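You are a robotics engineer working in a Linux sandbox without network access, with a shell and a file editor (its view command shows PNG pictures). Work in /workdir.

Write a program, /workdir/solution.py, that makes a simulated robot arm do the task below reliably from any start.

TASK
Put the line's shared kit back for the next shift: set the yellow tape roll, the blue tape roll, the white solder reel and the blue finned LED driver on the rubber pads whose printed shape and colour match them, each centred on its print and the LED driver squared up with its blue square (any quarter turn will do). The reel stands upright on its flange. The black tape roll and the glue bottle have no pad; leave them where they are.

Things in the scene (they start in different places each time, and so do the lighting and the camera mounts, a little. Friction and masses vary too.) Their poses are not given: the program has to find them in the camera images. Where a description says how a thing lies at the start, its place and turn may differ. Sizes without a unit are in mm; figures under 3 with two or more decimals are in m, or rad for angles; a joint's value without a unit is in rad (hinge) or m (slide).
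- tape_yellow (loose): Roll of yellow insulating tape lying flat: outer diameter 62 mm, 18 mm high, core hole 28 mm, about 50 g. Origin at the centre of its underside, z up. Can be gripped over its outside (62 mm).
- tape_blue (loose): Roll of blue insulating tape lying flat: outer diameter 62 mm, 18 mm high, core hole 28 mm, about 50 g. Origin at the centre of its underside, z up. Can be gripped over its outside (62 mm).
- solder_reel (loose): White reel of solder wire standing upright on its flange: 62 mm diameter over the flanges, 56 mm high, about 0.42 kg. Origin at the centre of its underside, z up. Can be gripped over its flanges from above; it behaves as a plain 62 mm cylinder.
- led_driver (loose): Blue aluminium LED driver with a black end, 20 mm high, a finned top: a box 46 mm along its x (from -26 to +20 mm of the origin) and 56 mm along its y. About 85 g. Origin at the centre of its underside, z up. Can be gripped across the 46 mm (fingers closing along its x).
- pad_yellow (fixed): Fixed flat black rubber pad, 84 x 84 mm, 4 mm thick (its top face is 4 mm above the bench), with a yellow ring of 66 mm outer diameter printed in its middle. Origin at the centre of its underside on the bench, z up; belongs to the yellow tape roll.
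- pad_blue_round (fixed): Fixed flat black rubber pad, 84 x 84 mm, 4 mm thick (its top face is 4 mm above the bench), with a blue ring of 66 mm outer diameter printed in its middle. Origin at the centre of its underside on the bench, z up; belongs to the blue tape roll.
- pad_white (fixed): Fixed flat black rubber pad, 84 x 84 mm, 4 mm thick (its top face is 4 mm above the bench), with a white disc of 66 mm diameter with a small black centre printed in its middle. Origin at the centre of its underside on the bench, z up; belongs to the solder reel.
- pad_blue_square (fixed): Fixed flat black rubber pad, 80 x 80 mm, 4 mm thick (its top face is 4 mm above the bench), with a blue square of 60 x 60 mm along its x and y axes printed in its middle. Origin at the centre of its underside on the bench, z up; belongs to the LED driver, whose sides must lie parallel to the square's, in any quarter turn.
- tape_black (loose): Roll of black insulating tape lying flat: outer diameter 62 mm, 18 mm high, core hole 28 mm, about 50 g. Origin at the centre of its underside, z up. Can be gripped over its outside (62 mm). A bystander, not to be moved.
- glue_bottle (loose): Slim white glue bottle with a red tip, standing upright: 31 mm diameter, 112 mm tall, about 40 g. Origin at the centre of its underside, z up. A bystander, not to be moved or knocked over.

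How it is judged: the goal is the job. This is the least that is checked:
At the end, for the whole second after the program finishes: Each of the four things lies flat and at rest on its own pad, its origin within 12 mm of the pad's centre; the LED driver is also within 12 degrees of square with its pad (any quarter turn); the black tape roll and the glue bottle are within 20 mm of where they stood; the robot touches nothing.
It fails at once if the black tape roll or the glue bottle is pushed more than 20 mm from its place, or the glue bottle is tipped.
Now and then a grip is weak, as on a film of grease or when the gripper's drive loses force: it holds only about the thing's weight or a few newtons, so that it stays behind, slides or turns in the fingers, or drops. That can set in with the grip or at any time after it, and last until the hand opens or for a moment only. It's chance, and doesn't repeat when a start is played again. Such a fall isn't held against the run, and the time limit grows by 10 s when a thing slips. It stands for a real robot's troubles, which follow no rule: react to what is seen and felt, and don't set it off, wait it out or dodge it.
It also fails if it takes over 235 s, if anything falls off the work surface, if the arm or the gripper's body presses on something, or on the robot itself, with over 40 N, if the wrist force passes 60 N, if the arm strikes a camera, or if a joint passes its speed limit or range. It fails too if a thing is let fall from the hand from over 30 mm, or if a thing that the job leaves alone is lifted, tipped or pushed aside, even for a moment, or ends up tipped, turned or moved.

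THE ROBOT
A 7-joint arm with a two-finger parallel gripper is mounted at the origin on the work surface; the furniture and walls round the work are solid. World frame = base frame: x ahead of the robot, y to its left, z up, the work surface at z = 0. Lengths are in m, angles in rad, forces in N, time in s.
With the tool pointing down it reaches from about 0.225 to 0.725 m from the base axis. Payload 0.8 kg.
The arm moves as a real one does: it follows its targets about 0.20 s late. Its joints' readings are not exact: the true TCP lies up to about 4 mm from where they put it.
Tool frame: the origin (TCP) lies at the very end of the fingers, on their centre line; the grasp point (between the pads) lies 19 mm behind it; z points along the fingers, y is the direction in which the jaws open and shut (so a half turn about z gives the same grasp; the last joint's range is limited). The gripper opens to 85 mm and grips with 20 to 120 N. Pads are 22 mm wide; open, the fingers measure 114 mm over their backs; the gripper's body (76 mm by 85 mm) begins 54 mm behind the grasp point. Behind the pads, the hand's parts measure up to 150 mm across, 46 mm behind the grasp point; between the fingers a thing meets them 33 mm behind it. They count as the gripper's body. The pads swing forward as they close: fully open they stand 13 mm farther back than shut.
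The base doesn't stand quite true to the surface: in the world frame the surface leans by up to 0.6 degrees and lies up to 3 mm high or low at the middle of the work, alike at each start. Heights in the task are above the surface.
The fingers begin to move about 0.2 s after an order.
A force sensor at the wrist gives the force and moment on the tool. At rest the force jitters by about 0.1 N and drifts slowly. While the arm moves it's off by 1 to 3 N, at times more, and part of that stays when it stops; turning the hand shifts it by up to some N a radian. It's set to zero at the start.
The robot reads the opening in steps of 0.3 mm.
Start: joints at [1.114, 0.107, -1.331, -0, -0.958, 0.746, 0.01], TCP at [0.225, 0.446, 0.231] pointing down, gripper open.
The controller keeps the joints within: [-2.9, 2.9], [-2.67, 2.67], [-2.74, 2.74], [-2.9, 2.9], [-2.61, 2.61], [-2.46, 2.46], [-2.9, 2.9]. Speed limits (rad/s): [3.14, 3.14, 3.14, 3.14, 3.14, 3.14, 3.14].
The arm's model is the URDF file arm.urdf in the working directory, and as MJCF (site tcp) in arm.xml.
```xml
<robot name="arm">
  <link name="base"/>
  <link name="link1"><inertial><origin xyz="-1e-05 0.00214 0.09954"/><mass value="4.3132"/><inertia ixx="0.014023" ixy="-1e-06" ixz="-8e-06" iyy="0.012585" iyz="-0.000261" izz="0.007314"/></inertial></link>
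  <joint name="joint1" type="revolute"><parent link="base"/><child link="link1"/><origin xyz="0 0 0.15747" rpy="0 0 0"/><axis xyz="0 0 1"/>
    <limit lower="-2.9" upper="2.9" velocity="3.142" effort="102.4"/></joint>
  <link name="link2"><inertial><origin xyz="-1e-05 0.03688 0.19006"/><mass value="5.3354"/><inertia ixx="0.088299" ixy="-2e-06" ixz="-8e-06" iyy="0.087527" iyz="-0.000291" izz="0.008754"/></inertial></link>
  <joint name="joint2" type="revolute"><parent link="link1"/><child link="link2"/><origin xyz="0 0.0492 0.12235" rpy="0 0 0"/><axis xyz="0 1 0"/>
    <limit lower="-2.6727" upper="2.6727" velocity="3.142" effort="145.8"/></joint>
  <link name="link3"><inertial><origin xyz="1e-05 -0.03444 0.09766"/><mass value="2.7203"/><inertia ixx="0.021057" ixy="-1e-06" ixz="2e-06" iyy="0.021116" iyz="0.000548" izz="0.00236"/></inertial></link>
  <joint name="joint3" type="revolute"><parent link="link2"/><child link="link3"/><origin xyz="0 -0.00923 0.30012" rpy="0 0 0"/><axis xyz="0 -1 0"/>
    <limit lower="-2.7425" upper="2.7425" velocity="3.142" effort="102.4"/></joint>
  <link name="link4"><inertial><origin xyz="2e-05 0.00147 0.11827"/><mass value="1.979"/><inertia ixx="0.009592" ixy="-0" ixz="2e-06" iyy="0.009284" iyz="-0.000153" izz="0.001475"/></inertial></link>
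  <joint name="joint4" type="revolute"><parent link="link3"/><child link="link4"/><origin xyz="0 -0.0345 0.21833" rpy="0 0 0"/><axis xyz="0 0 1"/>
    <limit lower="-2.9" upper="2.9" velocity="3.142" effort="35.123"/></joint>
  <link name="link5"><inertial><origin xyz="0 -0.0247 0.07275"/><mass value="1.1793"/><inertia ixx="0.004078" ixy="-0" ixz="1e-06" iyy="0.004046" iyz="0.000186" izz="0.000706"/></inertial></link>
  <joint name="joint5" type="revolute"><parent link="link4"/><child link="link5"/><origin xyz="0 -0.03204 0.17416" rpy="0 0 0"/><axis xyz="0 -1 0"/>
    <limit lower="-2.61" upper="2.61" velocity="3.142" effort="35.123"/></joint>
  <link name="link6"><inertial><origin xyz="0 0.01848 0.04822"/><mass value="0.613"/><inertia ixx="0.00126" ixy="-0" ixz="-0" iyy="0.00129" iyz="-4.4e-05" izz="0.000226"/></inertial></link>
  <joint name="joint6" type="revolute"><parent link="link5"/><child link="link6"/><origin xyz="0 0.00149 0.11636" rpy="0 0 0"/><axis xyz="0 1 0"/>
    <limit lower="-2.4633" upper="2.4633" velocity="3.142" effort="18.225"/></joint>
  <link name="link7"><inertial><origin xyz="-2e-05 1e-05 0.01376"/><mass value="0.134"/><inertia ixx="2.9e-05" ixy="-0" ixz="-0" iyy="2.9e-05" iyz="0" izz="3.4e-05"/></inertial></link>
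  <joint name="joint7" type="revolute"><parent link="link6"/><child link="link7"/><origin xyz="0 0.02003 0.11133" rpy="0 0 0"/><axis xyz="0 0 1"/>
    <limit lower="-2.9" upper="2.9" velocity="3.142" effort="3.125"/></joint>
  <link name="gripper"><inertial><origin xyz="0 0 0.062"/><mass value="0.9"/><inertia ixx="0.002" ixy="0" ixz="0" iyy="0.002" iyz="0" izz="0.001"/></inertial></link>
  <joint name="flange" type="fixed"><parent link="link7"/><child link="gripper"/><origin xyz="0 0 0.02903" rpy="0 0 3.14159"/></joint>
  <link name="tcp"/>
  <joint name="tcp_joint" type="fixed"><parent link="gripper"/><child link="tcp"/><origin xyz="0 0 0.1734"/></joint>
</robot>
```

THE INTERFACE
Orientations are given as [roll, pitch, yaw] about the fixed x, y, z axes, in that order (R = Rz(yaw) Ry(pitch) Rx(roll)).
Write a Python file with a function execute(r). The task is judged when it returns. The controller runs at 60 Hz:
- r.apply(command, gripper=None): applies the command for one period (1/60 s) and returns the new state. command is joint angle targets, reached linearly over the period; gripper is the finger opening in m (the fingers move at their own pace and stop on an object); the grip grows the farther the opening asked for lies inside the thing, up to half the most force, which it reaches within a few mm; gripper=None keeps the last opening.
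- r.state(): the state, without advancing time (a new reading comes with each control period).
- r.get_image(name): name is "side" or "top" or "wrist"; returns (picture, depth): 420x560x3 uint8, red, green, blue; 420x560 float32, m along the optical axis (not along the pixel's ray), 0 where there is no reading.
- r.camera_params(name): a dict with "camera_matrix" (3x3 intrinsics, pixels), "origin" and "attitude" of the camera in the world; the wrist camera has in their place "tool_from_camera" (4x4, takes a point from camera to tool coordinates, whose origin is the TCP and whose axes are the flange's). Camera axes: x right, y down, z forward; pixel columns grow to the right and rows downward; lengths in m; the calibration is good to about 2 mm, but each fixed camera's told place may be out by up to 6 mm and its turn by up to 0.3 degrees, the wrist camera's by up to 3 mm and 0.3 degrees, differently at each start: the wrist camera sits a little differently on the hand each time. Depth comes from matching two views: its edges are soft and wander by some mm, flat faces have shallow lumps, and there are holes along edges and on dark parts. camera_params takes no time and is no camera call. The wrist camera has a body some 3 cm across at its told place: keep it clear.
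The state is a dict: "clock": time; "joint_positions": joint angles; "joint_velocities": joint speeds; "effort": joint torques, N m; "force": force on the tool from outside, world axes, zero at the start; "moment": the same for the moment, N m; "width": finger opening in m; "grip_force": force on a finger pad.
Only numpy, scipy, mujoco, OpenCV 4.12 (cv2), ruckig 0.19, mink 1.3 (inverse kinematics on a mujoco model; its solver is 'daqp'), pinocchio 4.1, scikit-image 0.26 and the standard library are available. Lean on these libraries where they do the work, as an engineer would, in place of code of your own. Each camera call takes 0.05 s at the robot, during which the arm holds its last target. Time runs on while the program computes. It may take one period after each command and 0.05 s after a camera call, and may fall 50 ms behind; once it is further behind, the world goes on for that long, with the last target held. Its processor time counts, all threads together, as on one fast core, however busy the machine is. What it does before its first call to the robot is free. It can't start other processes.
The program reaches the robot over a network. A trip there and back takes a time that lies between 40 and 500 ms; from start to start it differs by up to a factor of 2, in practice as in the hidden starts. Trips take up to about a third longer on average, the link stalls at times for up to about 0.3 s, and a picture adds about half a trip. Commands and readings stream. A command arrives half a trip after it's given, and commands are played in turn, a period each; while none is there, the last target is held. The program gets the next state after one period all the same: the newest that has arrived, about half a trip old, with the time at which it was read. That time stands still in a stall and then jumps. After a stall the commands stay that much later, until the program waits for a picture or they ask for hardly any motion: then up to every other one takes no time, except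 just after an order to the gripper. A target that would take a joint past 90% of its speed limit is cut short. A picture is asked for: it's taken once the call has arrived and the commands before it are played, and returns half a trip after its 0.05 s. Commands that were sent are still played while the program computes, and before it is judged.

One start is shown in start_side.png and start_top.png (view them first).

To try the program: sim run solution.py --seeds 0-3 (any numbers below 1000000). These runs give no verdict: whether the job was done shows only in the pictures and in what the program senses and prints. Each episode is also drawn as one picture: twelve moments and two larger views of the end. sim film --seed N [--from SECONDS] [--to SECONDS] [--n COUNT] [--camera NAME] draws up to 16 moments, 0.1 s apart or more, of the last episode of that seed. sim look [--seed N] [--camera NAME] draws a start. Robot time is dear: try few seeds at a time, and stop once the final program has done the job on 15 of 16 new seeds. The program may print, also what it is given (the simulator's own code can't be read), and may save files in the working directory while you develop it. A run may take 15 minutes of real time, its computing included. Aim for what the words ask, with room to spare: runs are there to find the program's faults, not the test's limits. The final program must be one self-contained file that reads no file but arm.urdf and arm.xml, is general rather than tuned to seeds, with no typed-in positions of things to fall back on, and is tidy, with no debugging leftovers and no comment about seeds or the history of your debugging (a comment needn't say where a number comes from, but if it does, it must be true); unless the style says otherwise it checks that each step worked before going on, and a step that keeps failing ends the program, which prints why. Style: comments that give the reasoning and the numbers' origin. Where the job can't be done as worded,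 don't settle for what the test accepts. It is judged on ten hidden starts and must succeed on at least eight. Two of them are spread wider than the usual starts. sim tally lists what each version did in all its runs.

View /workdir/start_side.png

View /workdir/start_top.png

```bash
cd /workdir; ls -la; cat arm.xml; sim --help; nproc
```

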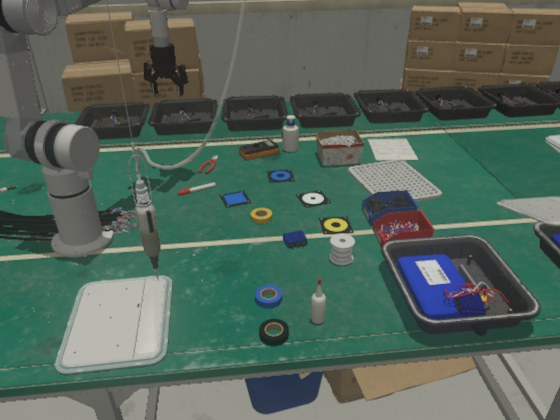

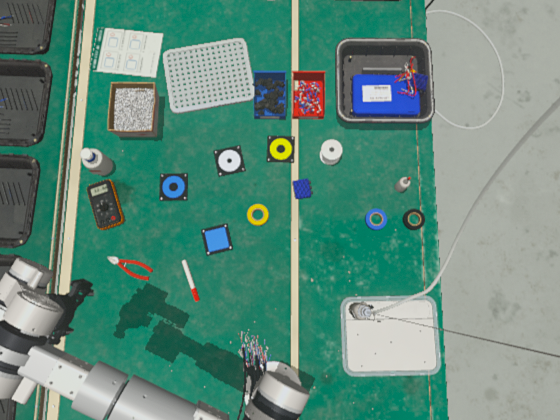

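```text
total 660
drwxr-xr-x  3 agent agent   4096 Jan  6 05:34 .
drwxr-xr-x 23 root  root    4096 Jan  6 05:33 ..
-rw-r--r--  1 agent agent   3471 Jan  1  1970 arm.urdf
-rw-r--r--  1 agent agent   2409 Jan  1  1970 arm.xml
drwxr-xr-x  2 agent agent   4096 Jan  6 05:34 pics
-rw-r--r--  1 agent agent 295144 Jan  1  1970 start_side.png
-rw-r--r--  1 agent agent 355354 Jan  1  1970 start_top.png
<mujoco model="arm">
  <compiler angle="radian" eulerseq="XYZ"/>
  <worldbody>
    <body name="link1" pos="0 0 0.15747" euler="0 0 0">
      <joint name="joint1" axis="0 0 1" range="-2.9 2.9" armature="1.29"/>
      <inertial pos="-1e-05 0.00214 0.09954" mass="4.3132" fullinertia="0.014023 0.012585 0.007314 -1e-06 -8e-06 -0.000261"/>
      <body name="link2" pos="0 0.0492 0.12235" euler="0 0 0">
        <joint name="joint2" axis="0 1 0" range="-2.6727 2.6727" armature="2.12"/>
        <inertial pos="-1e-05 0.03688 0.19006" mass="5.3354" fullinertia="0.088299 0.087527 0.008754 -2e-06 -8e-06 -0.000291"/>
        <body name="link3" pos="0 -0.00923 0.30012" euler="0 0 0">
          <joint name="joint3" axis="0 -1 0" range="-2.7425 2.7425" armature="1.12"/>
          <inertial pos="1e-05 -0.03444 0.09766" mass="2.7203" fullinertia="0.021057 0.021116 0.00236 -1e-06 2e-06 0.000548"/>
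          <body name="link4" pos="0 -0.0345 0.21833" euler="0 0 0">
            <joint name="joint4" axis="0 0 1" range="-2.9 2.9" armature="0.22"/>
            <inertial pos="2e-05 0.00147 0.11827" mass="1.979" fullinertia="0.009592 0.009284 0.001475 -0 2e-06 -0.000153"/>
            <body name="link5" pos="0 -0.03204 0.17416" euler="0 0 0">
              <joint name="joint5" axis="0 -1 0" range="-2.61 2.61" armature="0.219"/>
              <inertial pos="0 -0.0247 0.07275" mass="1.1793" fullinertia="0.004078 0.004046 0.000706 -0 1e-06 0.000186"/>
              <body name="link6" pos="0 0.00149 0.11636" euler="0 0 0">
                <joint name="joint6" axis="0 1 0" range="-2.4633 2.4633" armature="0.113"/>
                <inertial pos="0 0.01848 0.04822" mass="0.613" fullinertia="0.00126 0.00129 0.000226 -0 -0 -4.4e-05"/>
                <body name="link7" pos="0 0.02003 0.11133" euler="0 0 0">
                  <joint name="joint7" axis="0 0 1" range="-2.9 2.9" armature="0.00792"/>
                  <inertial pos="-2e-05 1e-05 0.01376" mass="0.134" fullinertia="2.9e-05 2.9e-05 3.4e-05 -0 -0 0"/>
                  <body name="gripper" pos="0 0 0.02903" euler="0 0 3.14159">
                    <inertial pos="0 0 0.062" mass="0.9" diaginertia="0.002 0.002 0.001"/>
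                    <site name="tcp" pos="0 0 0.1734"/>
                  </body>
                </body>
              </body>
            </body>
          </body>
        </body>
      </body>
    </body>
  </worldbody>
</mujoco>usage: sim [-h] {run,look,film,tally} ...

positional arguments:
  {run,look,film,tally}

options:
  -h, --help            show this help message and exit
4
```

```bash
cd /workdir; for c in run look film tally; do sim $c --help; done; for s in 1 2 3 4 5 6; do sim look --seed $s --camera top; done; sim look --seed 1 --camera wrist; ls pics
```

```text
usage: sim run [-h] [--seeds SEEDS] [--film] program

positional arguments:
  program

options:
  -h, --help     show this help message and exit
  --seeds SEEDS
  --film
usage: sim look [-h] [--seed SEED] [--camera CAMERA]

options:
  -h, --help       show this help message and exit
  --seed SEED
  --camera CAMERA
usage: sim film [-h] [--seed SEED] [--from START] [--to STOP] [--n N]
                [--camera CAMERA]

options:
  -h, --help       show this help message and exit
  --seed SEED
  --from START
  --to STOP
  --n N
  --camera CAMERA
usage: sim tally [-h] [program]

positional arguments:
  program

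options:
  -h, --help  show this help message and exit
picture: /workdir/pics/look_1.png
picture: /workdir/pics/look_2.png
picture: /workdir/pics/look_3.png
picture: /workdir/pics/look_4.png
picture: /workdir/pics/look_5.png
picture: /workdir/pics/look_6.png
picture: /workdir/pics/look_7.png
look_1.png
look_2.png
look_3.png
look_4.png
look_5.png
look_6.png
look_7.png
```

```bash
cd /workdir; python3 -c "
import cv2,numpy as np
im=[cv2.imread(f'pics/look_{i}.png') for i in range(1,8)]
print([i.shape for i in im])
cv2.imwrite('m.png',np.vstack([np.hstack(im[:3]),np.hstack(im[3:6])]))"
```

View /workdir/m.png

View /workdir/pics/look_7.png

```text
[(420, 560, 3), (420, 560, 3), (420, 560, 3), (420, 560, 3), (420, 560, 3), (420, 560, 3), (420, 560, 3)]
```

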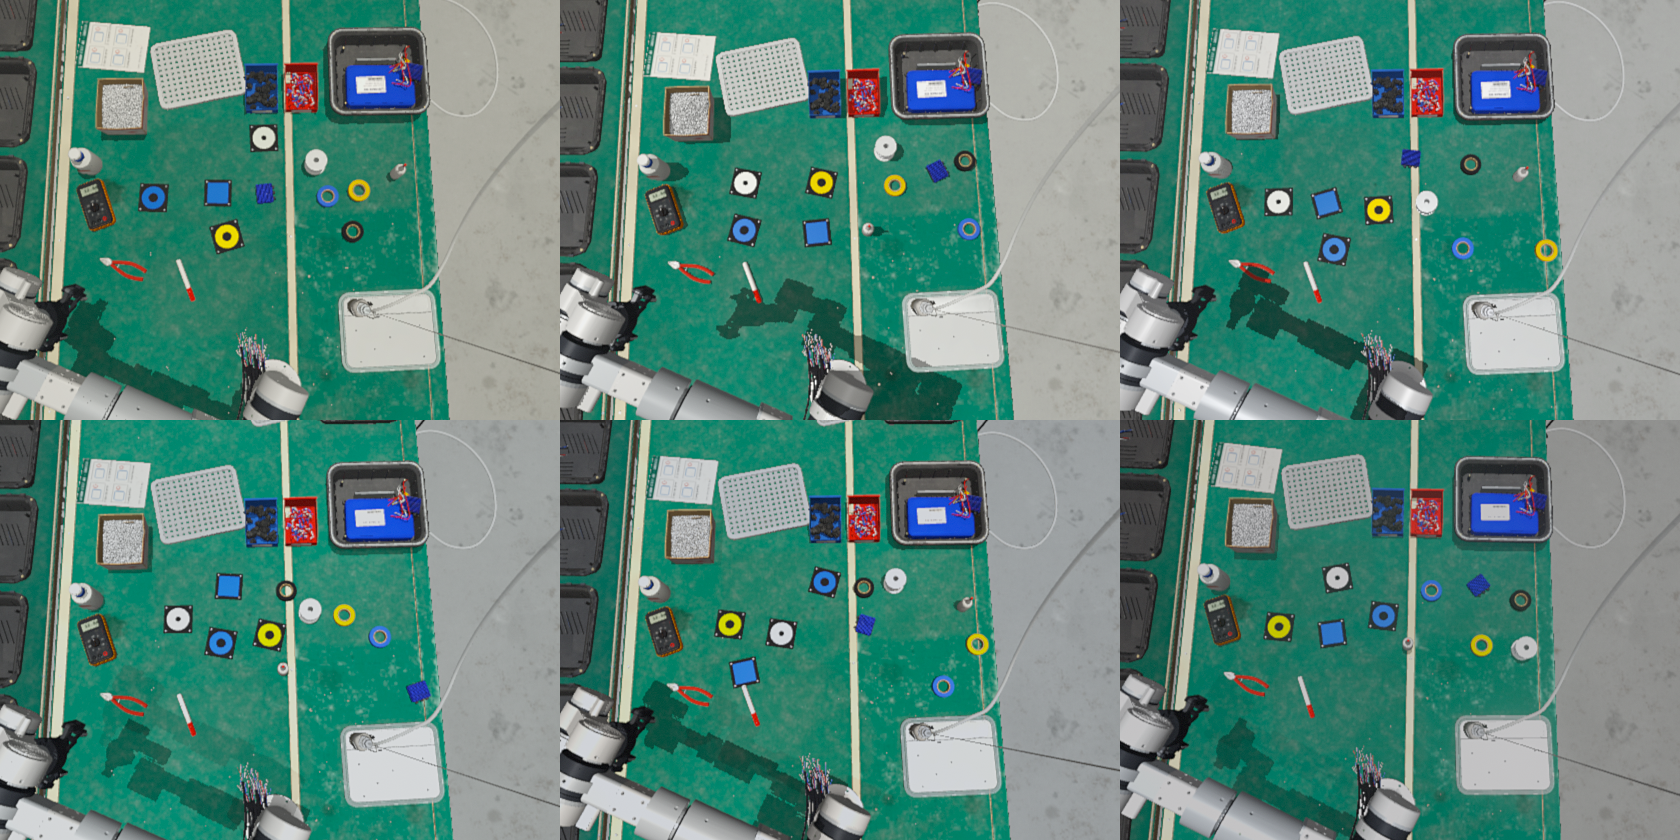

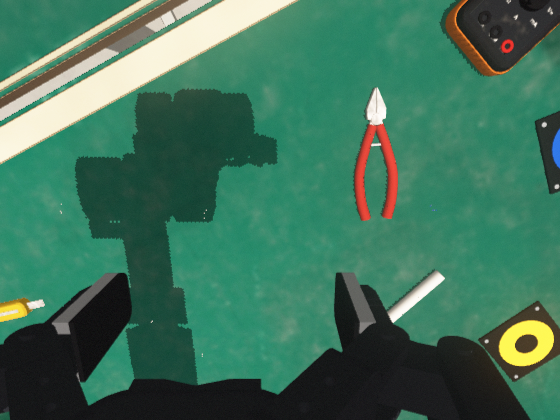

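```bash
cd /workdir; mkdir -p d; cat > probe.py <<'E'
import pickle,time,os,numpy as np
def execute(r):
    out={}
    print(r.state())
    for n in ['top','side','wrist']:
        t=r.state()['clock']
        out[n]=(r.get_image(n),r.camera_params(n))
        print(n,r.camera_params(n),r.state()['clock']-t)
    out['s']=r.state()
    pickle.dump(out,open('d/p%d.pkl'%(time.time()*1000%1e8),'wb'))
E
sim run probe.py --seeds 1-3; ls d
```

```text
seed 1: ran (2.89 s)
  peaks (forces smoothed over 0.04 s; joint_speed as a share of its limit): {'wrist_N': 0.11, 'joint_speed': 0.0}
  printed:
    {'clock': 0.0, 'joint_positions': array([ 1.11398171e+00,  1.06708119e-01, -1.33070744e+00,  1.23855758e-03,
           -9.61322233e-01,  7.46245677e-01,  1.00987457e-02]), 'joint_velocities': array([ 1.49607399e-03, -7.09613805e-05,  2.20109922e-03,  2.63704691e-03,
            8.85266751e-04,  1.80026725e-03,  5.18084890e-04]), 'effort': array([  0.06937732, -28.10033145,  24.52598239,  -0.69571018,
             1.97107112,   0.08333259,   0.0451045 ]), 'force': array([0., 0., 0.]), 'moment': array([ 0.00242788, -0.00555488,  0.00164347]), 'grip_force': 0.0, 'width': 0.085424}
    top {'camera_matrix': array([[460.09012592,   0.        , 280.66424744],
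           [  0.        , 460.09012592, 205.91037087],
           [  0.        ,   0.        ,   1.        ]]), 'origin': array([ 0.28407276, -0.01961264,  1.32536561]), 'attitude': array([-2.97690881e+00, -2.13722126e-03, -1.58989135e+00])} 0.375
    side {'camera_matrix': array([[479.63093256,   0.        , 277.15714157],
           [  0.        , 479.63093256, 212.10780683],
           [  0.        ,   0.        ,   1.        ]]), 'origin': array([ 0.39835028, -1.12076508,  0.77134022]), 'attitude': array([-2.17573673,  0.00462445, -0.11021123])} 0.525
    wrist {'camera_matrix': array([[346.00183962,   0.        , 281.35699744],
           [  0.        , 346.00183962, 211.21543464],
           [  0.        ,   0.        ,   1.        ]]), 'tool_from_camera': array([[-1.67559921e-05, -9.59623214e-01, -2.81288618e-01,
             7.20265668e-02],
           [ 9.99999981e-01,  3.92255903e-05, -1.93387771e-04,
             1.97212090e-02],
           [ 1.96613106e-04, -2.81288616e-01,  9.59623195e-01,
            -1.41858086e-01],
           [ 0.00000000e+00,  0.00000000e+00,  0.00000000e+00,
             1.00000000e+00]])} 0.4999999999999999
seed 2: ran (2.9 s)
  peaks (forces smoothed over 0.04 s; joint_speed as a share of its limit): {'wrist_N': 0.11, 'joint_speed': 0.0}
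  printed:
    {'clock': 0.0, 'joint_positions': array([ 1.11398843e+00,  1.06708290e-01, -1.33070423e+00,  1.24306702e-03,
           -9.61327672e-01,  7.46249687e-01,  1.01020770e-02]), 'joint_velocities': array([0.00311416, 0.0003661 , 0.00167485, 0.00089081, 0.00075004,
           0.00124133, 0.00017947]), 'effort': array([ 6.17894004e-02, -2.81460230e+01,  2.44515836e+01, -7.55509585e-01,
            1.94036606e+00,  6.75923738e-02, -7.96004305e-03]), 'force': array([0., 0., 0.]), 'moment': array([ 0.00061145,  0.00319   , -0.00173739]), 'grip_force': 0.0, 'width': 0.085424}
    top {'camera_matrix': array([[460.09012592,   0.        , 280.66424744],
           [  0.        , 460.09012592, 205.91037087],
           [  0.        ,   0.        ,   1.        ]]), 'origin': array([ 0.27020206, -0.02717818,  1.35415559]), 'attitude': array([-2.95731852,  0.00960633, -1.59977164])} 0.3667
    side {'camera_matrix': array([[479.63093256,   0.        , 277.15714157],
           [  0.        , 479.63093256, 212.10780683],
           [  0.        ,   0.        ,   1.        ]]), 'origin': array([ 0.40345361, -1.12581076,  0.76644531]), 'attitude': array([-2.13661919,  0.00911185, -0.1197268 ])} 0.5333
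    wrist {'camera_matrix': array([[346.00183962,   0.        , 281.35699744],
           [  0.        , 346.00183962, 211.21543464],
           [  0.        ,   0.        ,   1.        ]]), 'tool_from_camera': array([[-1.67559921e-05, -9.59623214e-01, -2.81288618e-01,
             7.20290200e-02],
           [ 9.99999981e-01,  3.92255903e-05, -1.93387771e-04,
             1.97176525e-02],
           [ 1.96613106e-04, -2.81288616e-01,  9.59623195e-01,
            -1.41854191e-01],
           [ 0.00000000e+00,  0.00000000e+00,  0.00000000e+00,
             1.00000000e+00]])} 0.525
seed 3: ran (2.59 s)
  peaks (forces smoothed over 0.04 s; joint_speed as a share of its limit): {'wrist_N': 0.11, 'joint_speed': 0.0}
  printed:
    {'clock': 0.0, 'joint_positions': array([ 1.11398359e+00,  1.06707391e-01, -1.33070922e+00,  1.24249896e-03,
           -9.61315506e-01,  7.46243043e-01,  1.01036532e-02]), 'joint_velocities': array([2.54236560e-03, 5.82290347e-04, 8.02211036e-04, 1.14585646e-03,
           2.19333150e-04, 3.02272934e-04, 3.66233935e-05]), 'effort': array([  0.11232814, -28.12476561,  24.47757273,  -0.80097047,
             1.93907189,   0.0964854 ,   0.0554936 ]), 'force': array([0., 0., 0.]), 'moment': array([-0.00161586, -0.00224634, -0.00343504]), 'grip_force': 0.0, 'width': 0.085424}
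    top {'camera_matrix': array([[460.09012592,   0.        , 280.66424744],
           [  0.        , 460.09012592, 205.91037087],
           [  0.        ,   0.        ,   1.        ]]), 'origin': array([ 0.28547733, -0.02759713,  1.3491474 ]), 'attitude': array([-2.96990218,  0.00632936, -1.58310927])} 0.2917
    side {'camera_matrix': array([[479.63093256,   0.        , 277.15714157],
           [  0.        , 479.63093256, 212.10780683],
           [  0.        ,   0.        ,   1.        ]]), 'origin': array([ 0.38042285, -1.12826271,  0.76302435]), 'attitude': array([-2.15408298, -0.02926665, -0.11261288])} 0.44159999999999994
    wrist {'camera_matrix': array([[346.00183962,   0.        , 281.35699744],
           [  0.        , 346.00183962, 211.21543464],
           [  0.        ,   0.        ,   1.        ]]), 'tool_from_camera': array([[-1.67559921e-05, -9.59623214e-01, -2.81288618e-01,
             7.20279719e-02],
           [ 9.99999981e-01,  3.92255903e-05, -1.93387771e-04,
             1.97217023e-02],
           [ 1.96613106e-04, -2.81288616e-01,  9.59623195e-01,
            -1.41859221e-01],
           [ 0.00000000e+00,  0.00000000e+00,  0.00000000e+00,
             1.00000000e+00]])} 0.4417000000000001
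3 run
p13707915.pkl
p13708245.pkl
p13708561.pkl
```

```bash
cd /workdir; cat > v.py <<'E'
import pickle,glob,numpy as np,cv2
from scipy.spatial.transform import Rotation as Ro
import matplotlib
E
cat > v.py <<'E'
import pickle,glob,numpy as np,cv2
from scipy.spatial.transform import Rotation as Ro
def cloud(d,p):
    K=p['camera_matrix'];v,u=np.mgrid[:420,:560]
    P=np.dstack([(u-K[0,2])/K[0,0]*d,(v-K[1,2])/K[1,1]*d,d])
    return P@Ro.from_euler('xyz',p['attitude']).as_matrix().T+p['origin']
o=pickle.load(open(sorted(glob.glob('d/p*'))[0],'rb'))
rows=[]
for n in ['top','side']:
    (im,d),p=o[n];P=cloud(d,p)
    z=np.clip((P[...,2]+.01)/.13,0,1);c=cv2.applyColorMap((z*255).astype('u1'),cv2.COLORMAP_TURBO);c[d==0]=0
    rows.append(cv2.resize(np.hstack([im[...,::-1],c]),None,fx=1.7,fy=1.7))
    m=(d>0)&(P[...,2]>.13)&(P[...,0]>-.1)&(P[...,0]<.9)&(P[...,1]<.0)&(P[...,1]>-.7)
    Q=P[m]
    k=np.unique(np.round(Q/.04).astype(int),axis=0);print(n);print([tuple(int(x) for x in a*4) for a in k if np.hypot(a[0],a[1])>3.5])
    if n=='top':
        for uv in [(440,250),(420,160),(365,310),(263,137),(153,197),(227,237),(80,160),(380,115),(260,115),(120,135),(97,205),(190,290)]: print(uv,P[uv[1],uv[0]].round(3))
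cv2.imwrite('m.png',np.vstack(rows))
E
python3 v.py
```

View /workdir/m.png

```text
top
[(8, -68, 16), (8, -64, 24), (8, -60, 32), (12, -56, 36), (12, -52, 32), (12, -52, 36), (12, -48, 48), (16, -44, 16), (16, -44, 28), (16, -44, 32), (16, -44, 52), (16, -40, 28), (16, -40, 32), (16, -40, 36), (16, -40, 44), (16, -40, 56), (16, -40, 60), (16, -40, 64), (16, -36, 36), (16, -36, 40), (16, -36, 44), (16, -36, 48), (16, -36, 64), (16, -36, 68), (16, -36, 72), (16, -36, 76), (20, -36, 44), (20, -36, 52), (20, -32, 72), (20, -32, 76), (20, -32, 80), (20, -32, 84), (20, -28, 12), (20, -28, 16), (20, -28, 84), (20, -24, 12), (20, -24, 16), (20, -24, 20), (20, -24, 24), (20, -24, 28), (20, -20, 12), (20, -20, 16), (20, -20, 20), (20, -20, 24), (20, -20, 28), (24, -40, 16), (24, -36, 16), (24, -36, 20), (24, -32, 16), (24, -32, 20), (24, -32, 24), (24, -32, 28), (24, -32, 32), (24, -32, 36), (24, -28, 12), (24, -28, 16), (24, -28, 24), (24, -28, 28), (24, -28, 32), (24, -28, 36), (24, -24, 12), (24, -24, 16), (24, -24, 20), (24, -24, 24), (24, -24, 28), (24, -24, 32), (24, -24, 36), (24, -20, 12), (24, -20, 16), (24, -20, 20), (24, -20, 24), (24, -20, 28), (24, -20, 32), (28, -40, 20), (28, -36, 28), (28, -36, 32), (28, -36, 36), (28, -32, 32), (28, -32, 36), (32, -40, 36), (32, -36, 32), (32, -36, 36), (36, -40, 40), (40, -48, 16), (40, -40, 40), (40, -40, 44), (40, -40, 48), (44, -52, 16), (44, -44, 40), (44, -40, 40), (44, -40, 48), (44, -40, 52), (44, -40, 56), (44, -36, 52), (44, -36, 56), (44, -36, 60), (44, -36, 64), (44, -36, 68), (48, -52, 16), (48, -52, 20), (48, -44, 52), (48, -44, 60), (48, -40, 56), (48, -40, 60), (48, -40, 64), (48, -40, 68), (48, -36, 64), (48, -36, 68), (48, -36, 72), (48, -36, 76), (48, -36, 80), (48, -36, 84), (52, -52, 32), (52, -52, 36), (52, -48, 32), (52, -48, 36), (52, -48, 44), (52, -48, 52), (52, -44, 44), (52, -44, 48), (52, -44, 56), (52, -44, 60), (52, -44, 64), (52, -44, 68), (52, -44, 72), (52, -40, 60), (52, -40, 68), (52, -40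, 72), (52, -40, 76), (52, -36, 76), (52, -36, 80), (56, -60, 20), (56, -56, 20), (56, -56, 24), (56, -52, 36), (56, -52, 40), (56, -52, 48), (56, -48, 48), (56, -48, 56), (56, -48, 60), (56, -44, 64), (56, -44, 68), (60, -60, 28), (60, -56, 32), (60, -56, 40), (60, -52, 52), (60, -52, 56), (64, -68, 16), (64, -64, 36), (64, -60, 44), (64, -56, 44), (64, -56, 52), (68, -68, 28)]
(440, 250) [ 0.285 -0.028  1.349]
(420, 160) [ 0.652 -0.442  0.009]
(365, 310) [ 0.228 -0.213  0.271]
(263, 137) [0.731 0.029 0.009]
(153, 197) [0.55  0.357 0.01 ]
(227, 237) [0.427 0.136 0.013]
(80, 160) [0.639 0.538 0.105]
(380, 115) [ 0.776 -0.317  0.063]
(260, 115) [0.793 0.037 0.03 ]
(120, 135) [0.732 0.452 0.043]
(97, 205) [0.523 0.512 0.035]
(190, 290) [0.277 0.241 0.011]
side
[(20, -24, 12), (20, -24, 16), (20, -24, 20), (20, -24, 24), (20, -20, 12), (20, -20, 16), (20, -20, 20), (20, -20, 24), (20, -20, 28), (20, -16, 16), (20, -16, 20), (20, -16, 24), (20, -16, 28), (20, -12, 24), (20, -8, 16), (20, -4, 12), (20, -4, 16), (20, 0, 24), (24, -24, 12), (24, -24, 16), (24, -24, 20), (24, -24, 24), (24, -24, 28), (24, -24, 36), (24, -20, 12), (24, -20, 16), (24, -20, 20), (24, -20, 24), (24, -20, 28), (24, -20, 32), (24, -16, 20), (24, -16, 24), (24, -16, 28), (24, -16, 32), (24, -12, 16), (24, -12, 20), (24, -12, 28), (24, -8, 16), (24, -8, 28), (24, -4, 20), (24, -4, 24), (24, -4, 28), (28, -32, 36), (28, -28, 36), (28, -24, 32), (28, -20, 32), (28, -12, 28), (32, -36, 36), (32, -32, 36), (32, -28, 32), (32, -28, 36), (32, -24, 32), (32, -20, 28), (32, -16, 28), (32, -12, 24), (32, -8, 24), (32, 0, 20), (36, -36, 40), (36, -36, 44), (36, -32, 36), (36, -32, 40), (36, -8, 28), (40, -36, 44), (40, -36, 48), (40, -36, 52), (40, -32, 40), (40, -32, 44), (40, -32, 48), (40, -28, 40), (40, -28, 44), (40, -24, 40), (40, -20, 36), (40, -20, 40), (40, -12, 32), (40, -12, 36), (40, -8, 36), (40, 0, 32), (44, -36, 52), (44, -36, 56), (44, -36, 60), (44, -36, 64), (44, -32, 52), (44, -32, 56), (44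, -32, 60), (44, -32, 64), (44, -24, 56), (44, -16, 52), (44, -12, 52)]
```

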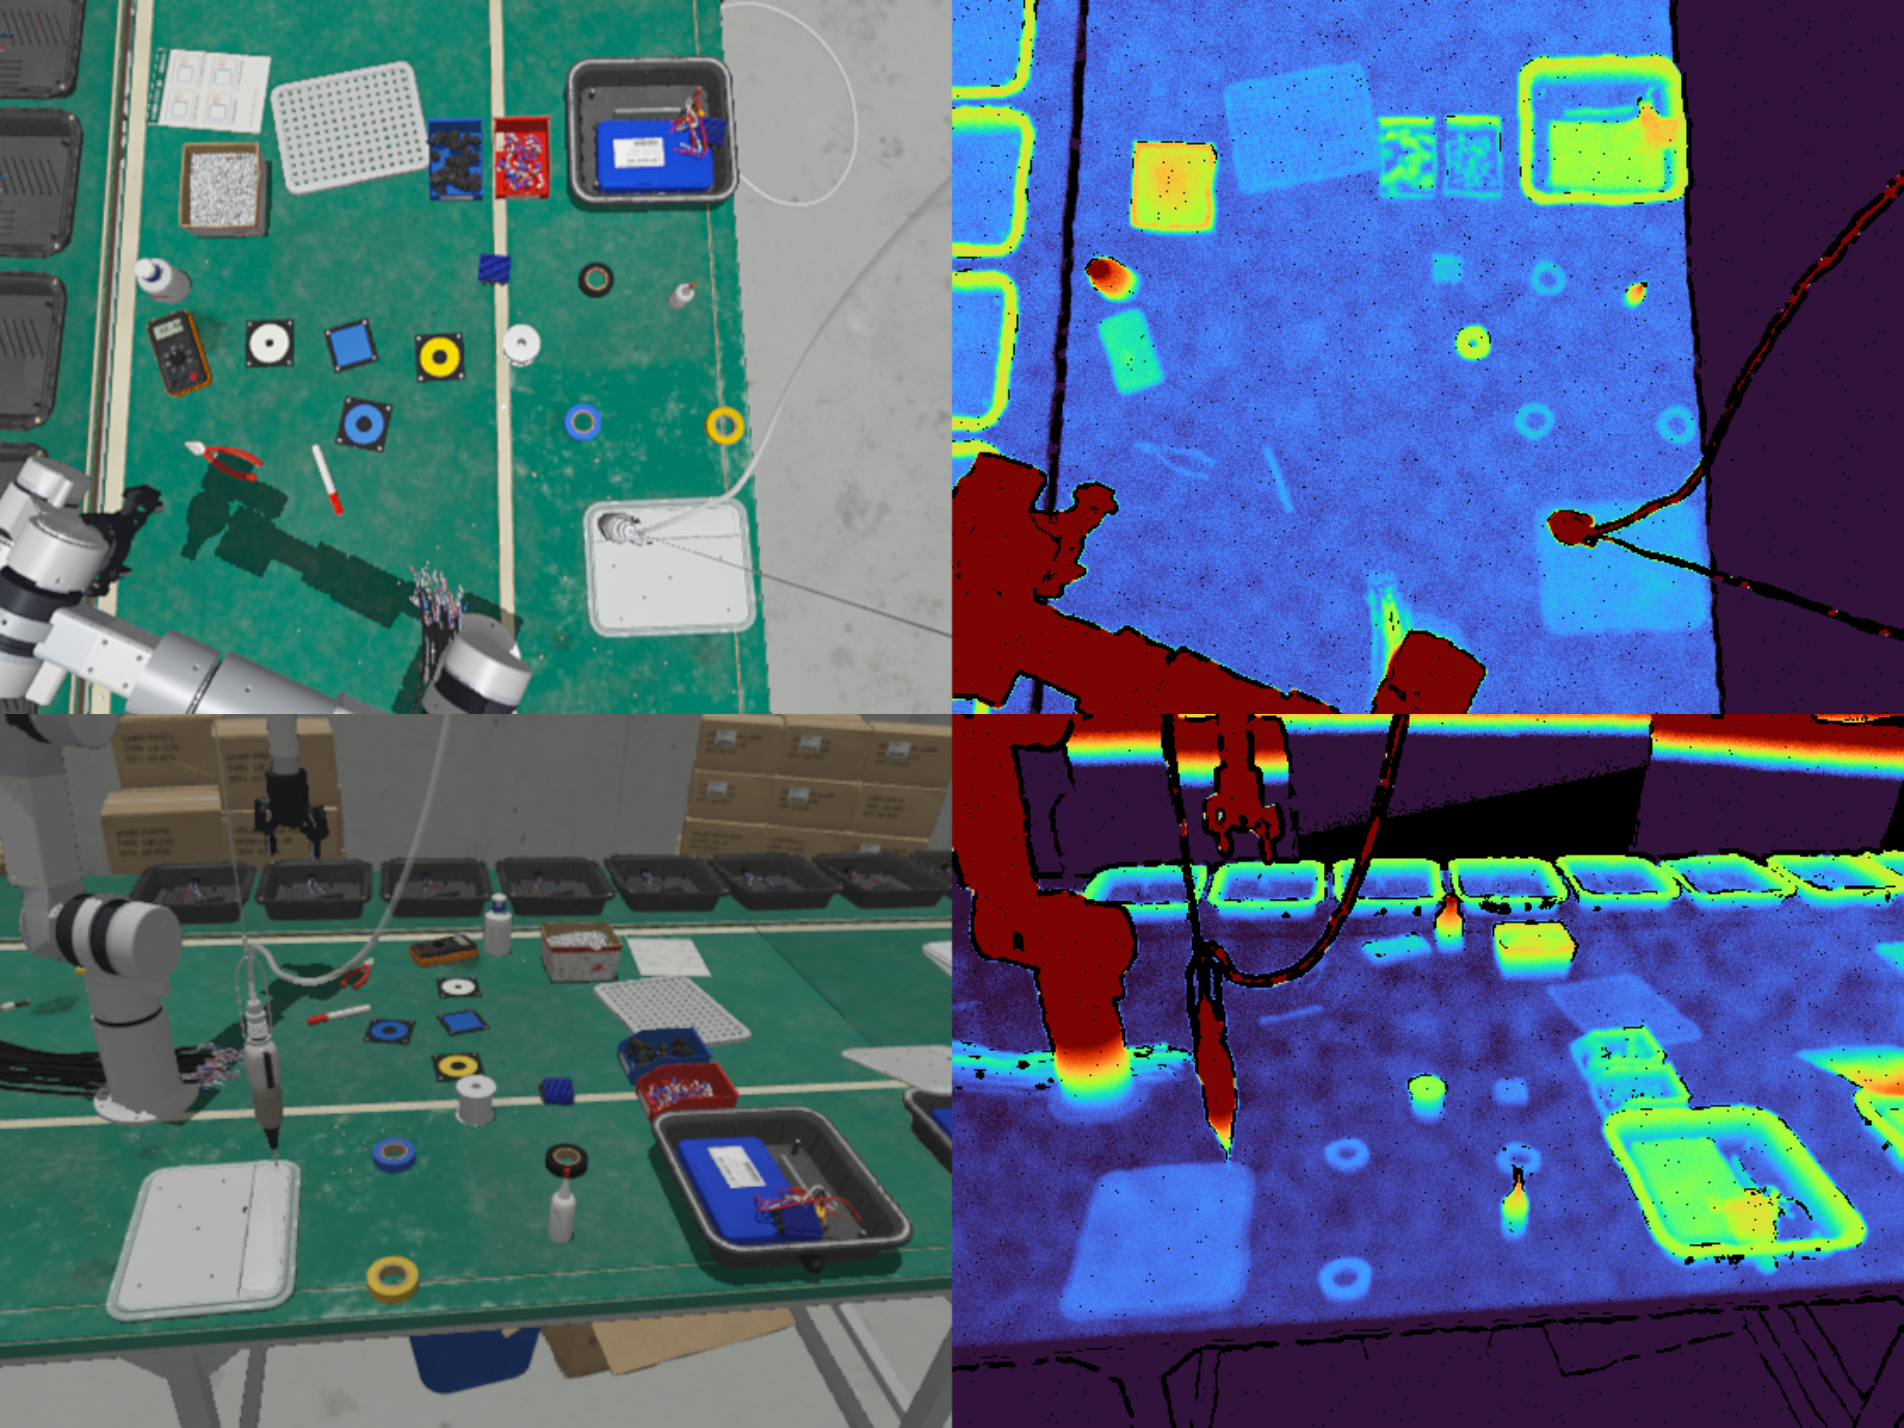

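```bash
cd /workdir; cat > v2.py <<'E'
import pickle,glob,numpy as np,cv2
from scipy.spatial.transform import Rotation as Ro
exec(open('v.py').read().split("o=pickle")[0])
for f in sorted(glob.glob('d/p*')):
    o=pickle.load(open(f,'rb'))
    for n in ['top','side','wrist']:
        (im,d),p=o[n]
        if n=='wrist':
            K=p['camera_matrix'];v,u=np.mgrid[:420,:560];T=p['tool_from_camera']
            P=np.dstack([(u-K[0,2])/K[0,0]*d,(v-K[1,2])/K[1,1]*d,d])@T[:3,:3].T+T[:3,3]
        else: P=cloud(d,p)
        hsv=cv2.cvtColor(im,cv2.COLOR_RGB2HSV)
        m=(hsv[...,0]>70)&(hsv[...,0]<92)&(hsv[...,1]>100)&(d>0)
        if n!='wrist': m&=(abs(P[...,2])<.03)&(np.hypot(P[...,0],P[...,1])<.8)
        Q=P[m];A=np.c_[Q[:,:2],np.ones(len(Q))];c=np.linalg.lstsq(A,Q[:,2],rcond=None)[0]
        print(f,n,c.round(4),np.median(abs(A@c-Q[:,2])).round(4))
        if n=='wrist':
            for sg in (1,-1):
                F=P[(d>0)&(d<.2)&(sg*P[...,1]>0)&(P[...,2]>-.03)]
                print('  finger',len(F),np.percentile(F,[2,50,98],axis=0).round(4).tolist())
(im,d),p=o['wrist']
c=cv2.applyColorMap((np.clip((d-.05)/.15,0,1)*255).astype('u1'),cv2.COLORMAP_TURBO);c[d==0]=0
(t,_),_=o['top']
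cv2.imwrite('m.png',np.vstack([np.hstack([im[...,::-1],c]),cv2.resize(t[110:270,130:450,::-1],(1120,560),interpolation=cv2.INTER_NEAREST)]))
E
python3 v2.py
```

View /workdir/m.png

```text
d/p13707915.pkl top [ 0.0032 -0.0018  0.0056] 0.002
d/p13707915.pkl side [ 0.0057 -0.0008 -0.0053] 0.0016
d/p13707915.pkl wrist [ 0.001  -0.0077  0.2273] 0.0006
  finger 748 [[-0.0249, 0.0438, -0.0298], [0.0069, 0.0463, -0.0239], [0.0118, 0.0781, 0.0145]]
  finger 1328 [[-0.028, -0.0753, -0.0297], [0.0026, -0.0417, -0.0232], [0.0115, -0.0408, 0.007]]
d/p13708245.pkl top [ 0.0032  0.0055 -0.0043] 0.002
d/p13708245.pkl side [ 0.0032  0.0031 -0.0015] 0.0016
d/p13708245.pkl wrist [ 0.0011 -0.0086  0.229 ] 0.0006
  finger 854 [[-0.0441, 0.0416, -0.0297], [0.0056, 0.0444, -0.0231], [0.0103, 0.0778, 0.0141]]
  finger 1395 [[-0.036, -0.075, -0.0298], [0.0015, -0.0441, -0.0225], [0.0101, -0.0431, 0.0109]]
d/p13708561.pkl top [0.0062 0.0038 0.0025] 0.0021
d/p13708561.pkl side [0.0082 0.0079 0.0012] 0.0017
d/p13708561.pkl wrist [-0.0004 -0.0126  0.2276] 0.0007
  finger 848 [[-0.0478, 0.0437, -0.0298], [0.0051, 0.0471, -0.023], [0.0095, 0.0892, 0.0132]]
  finger 1402 [[-0.0315, -0.0705, -0.0297], [0.0004, -0.0413, -0.0229], [0.0096, -0.0404, 0.0061]]
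```

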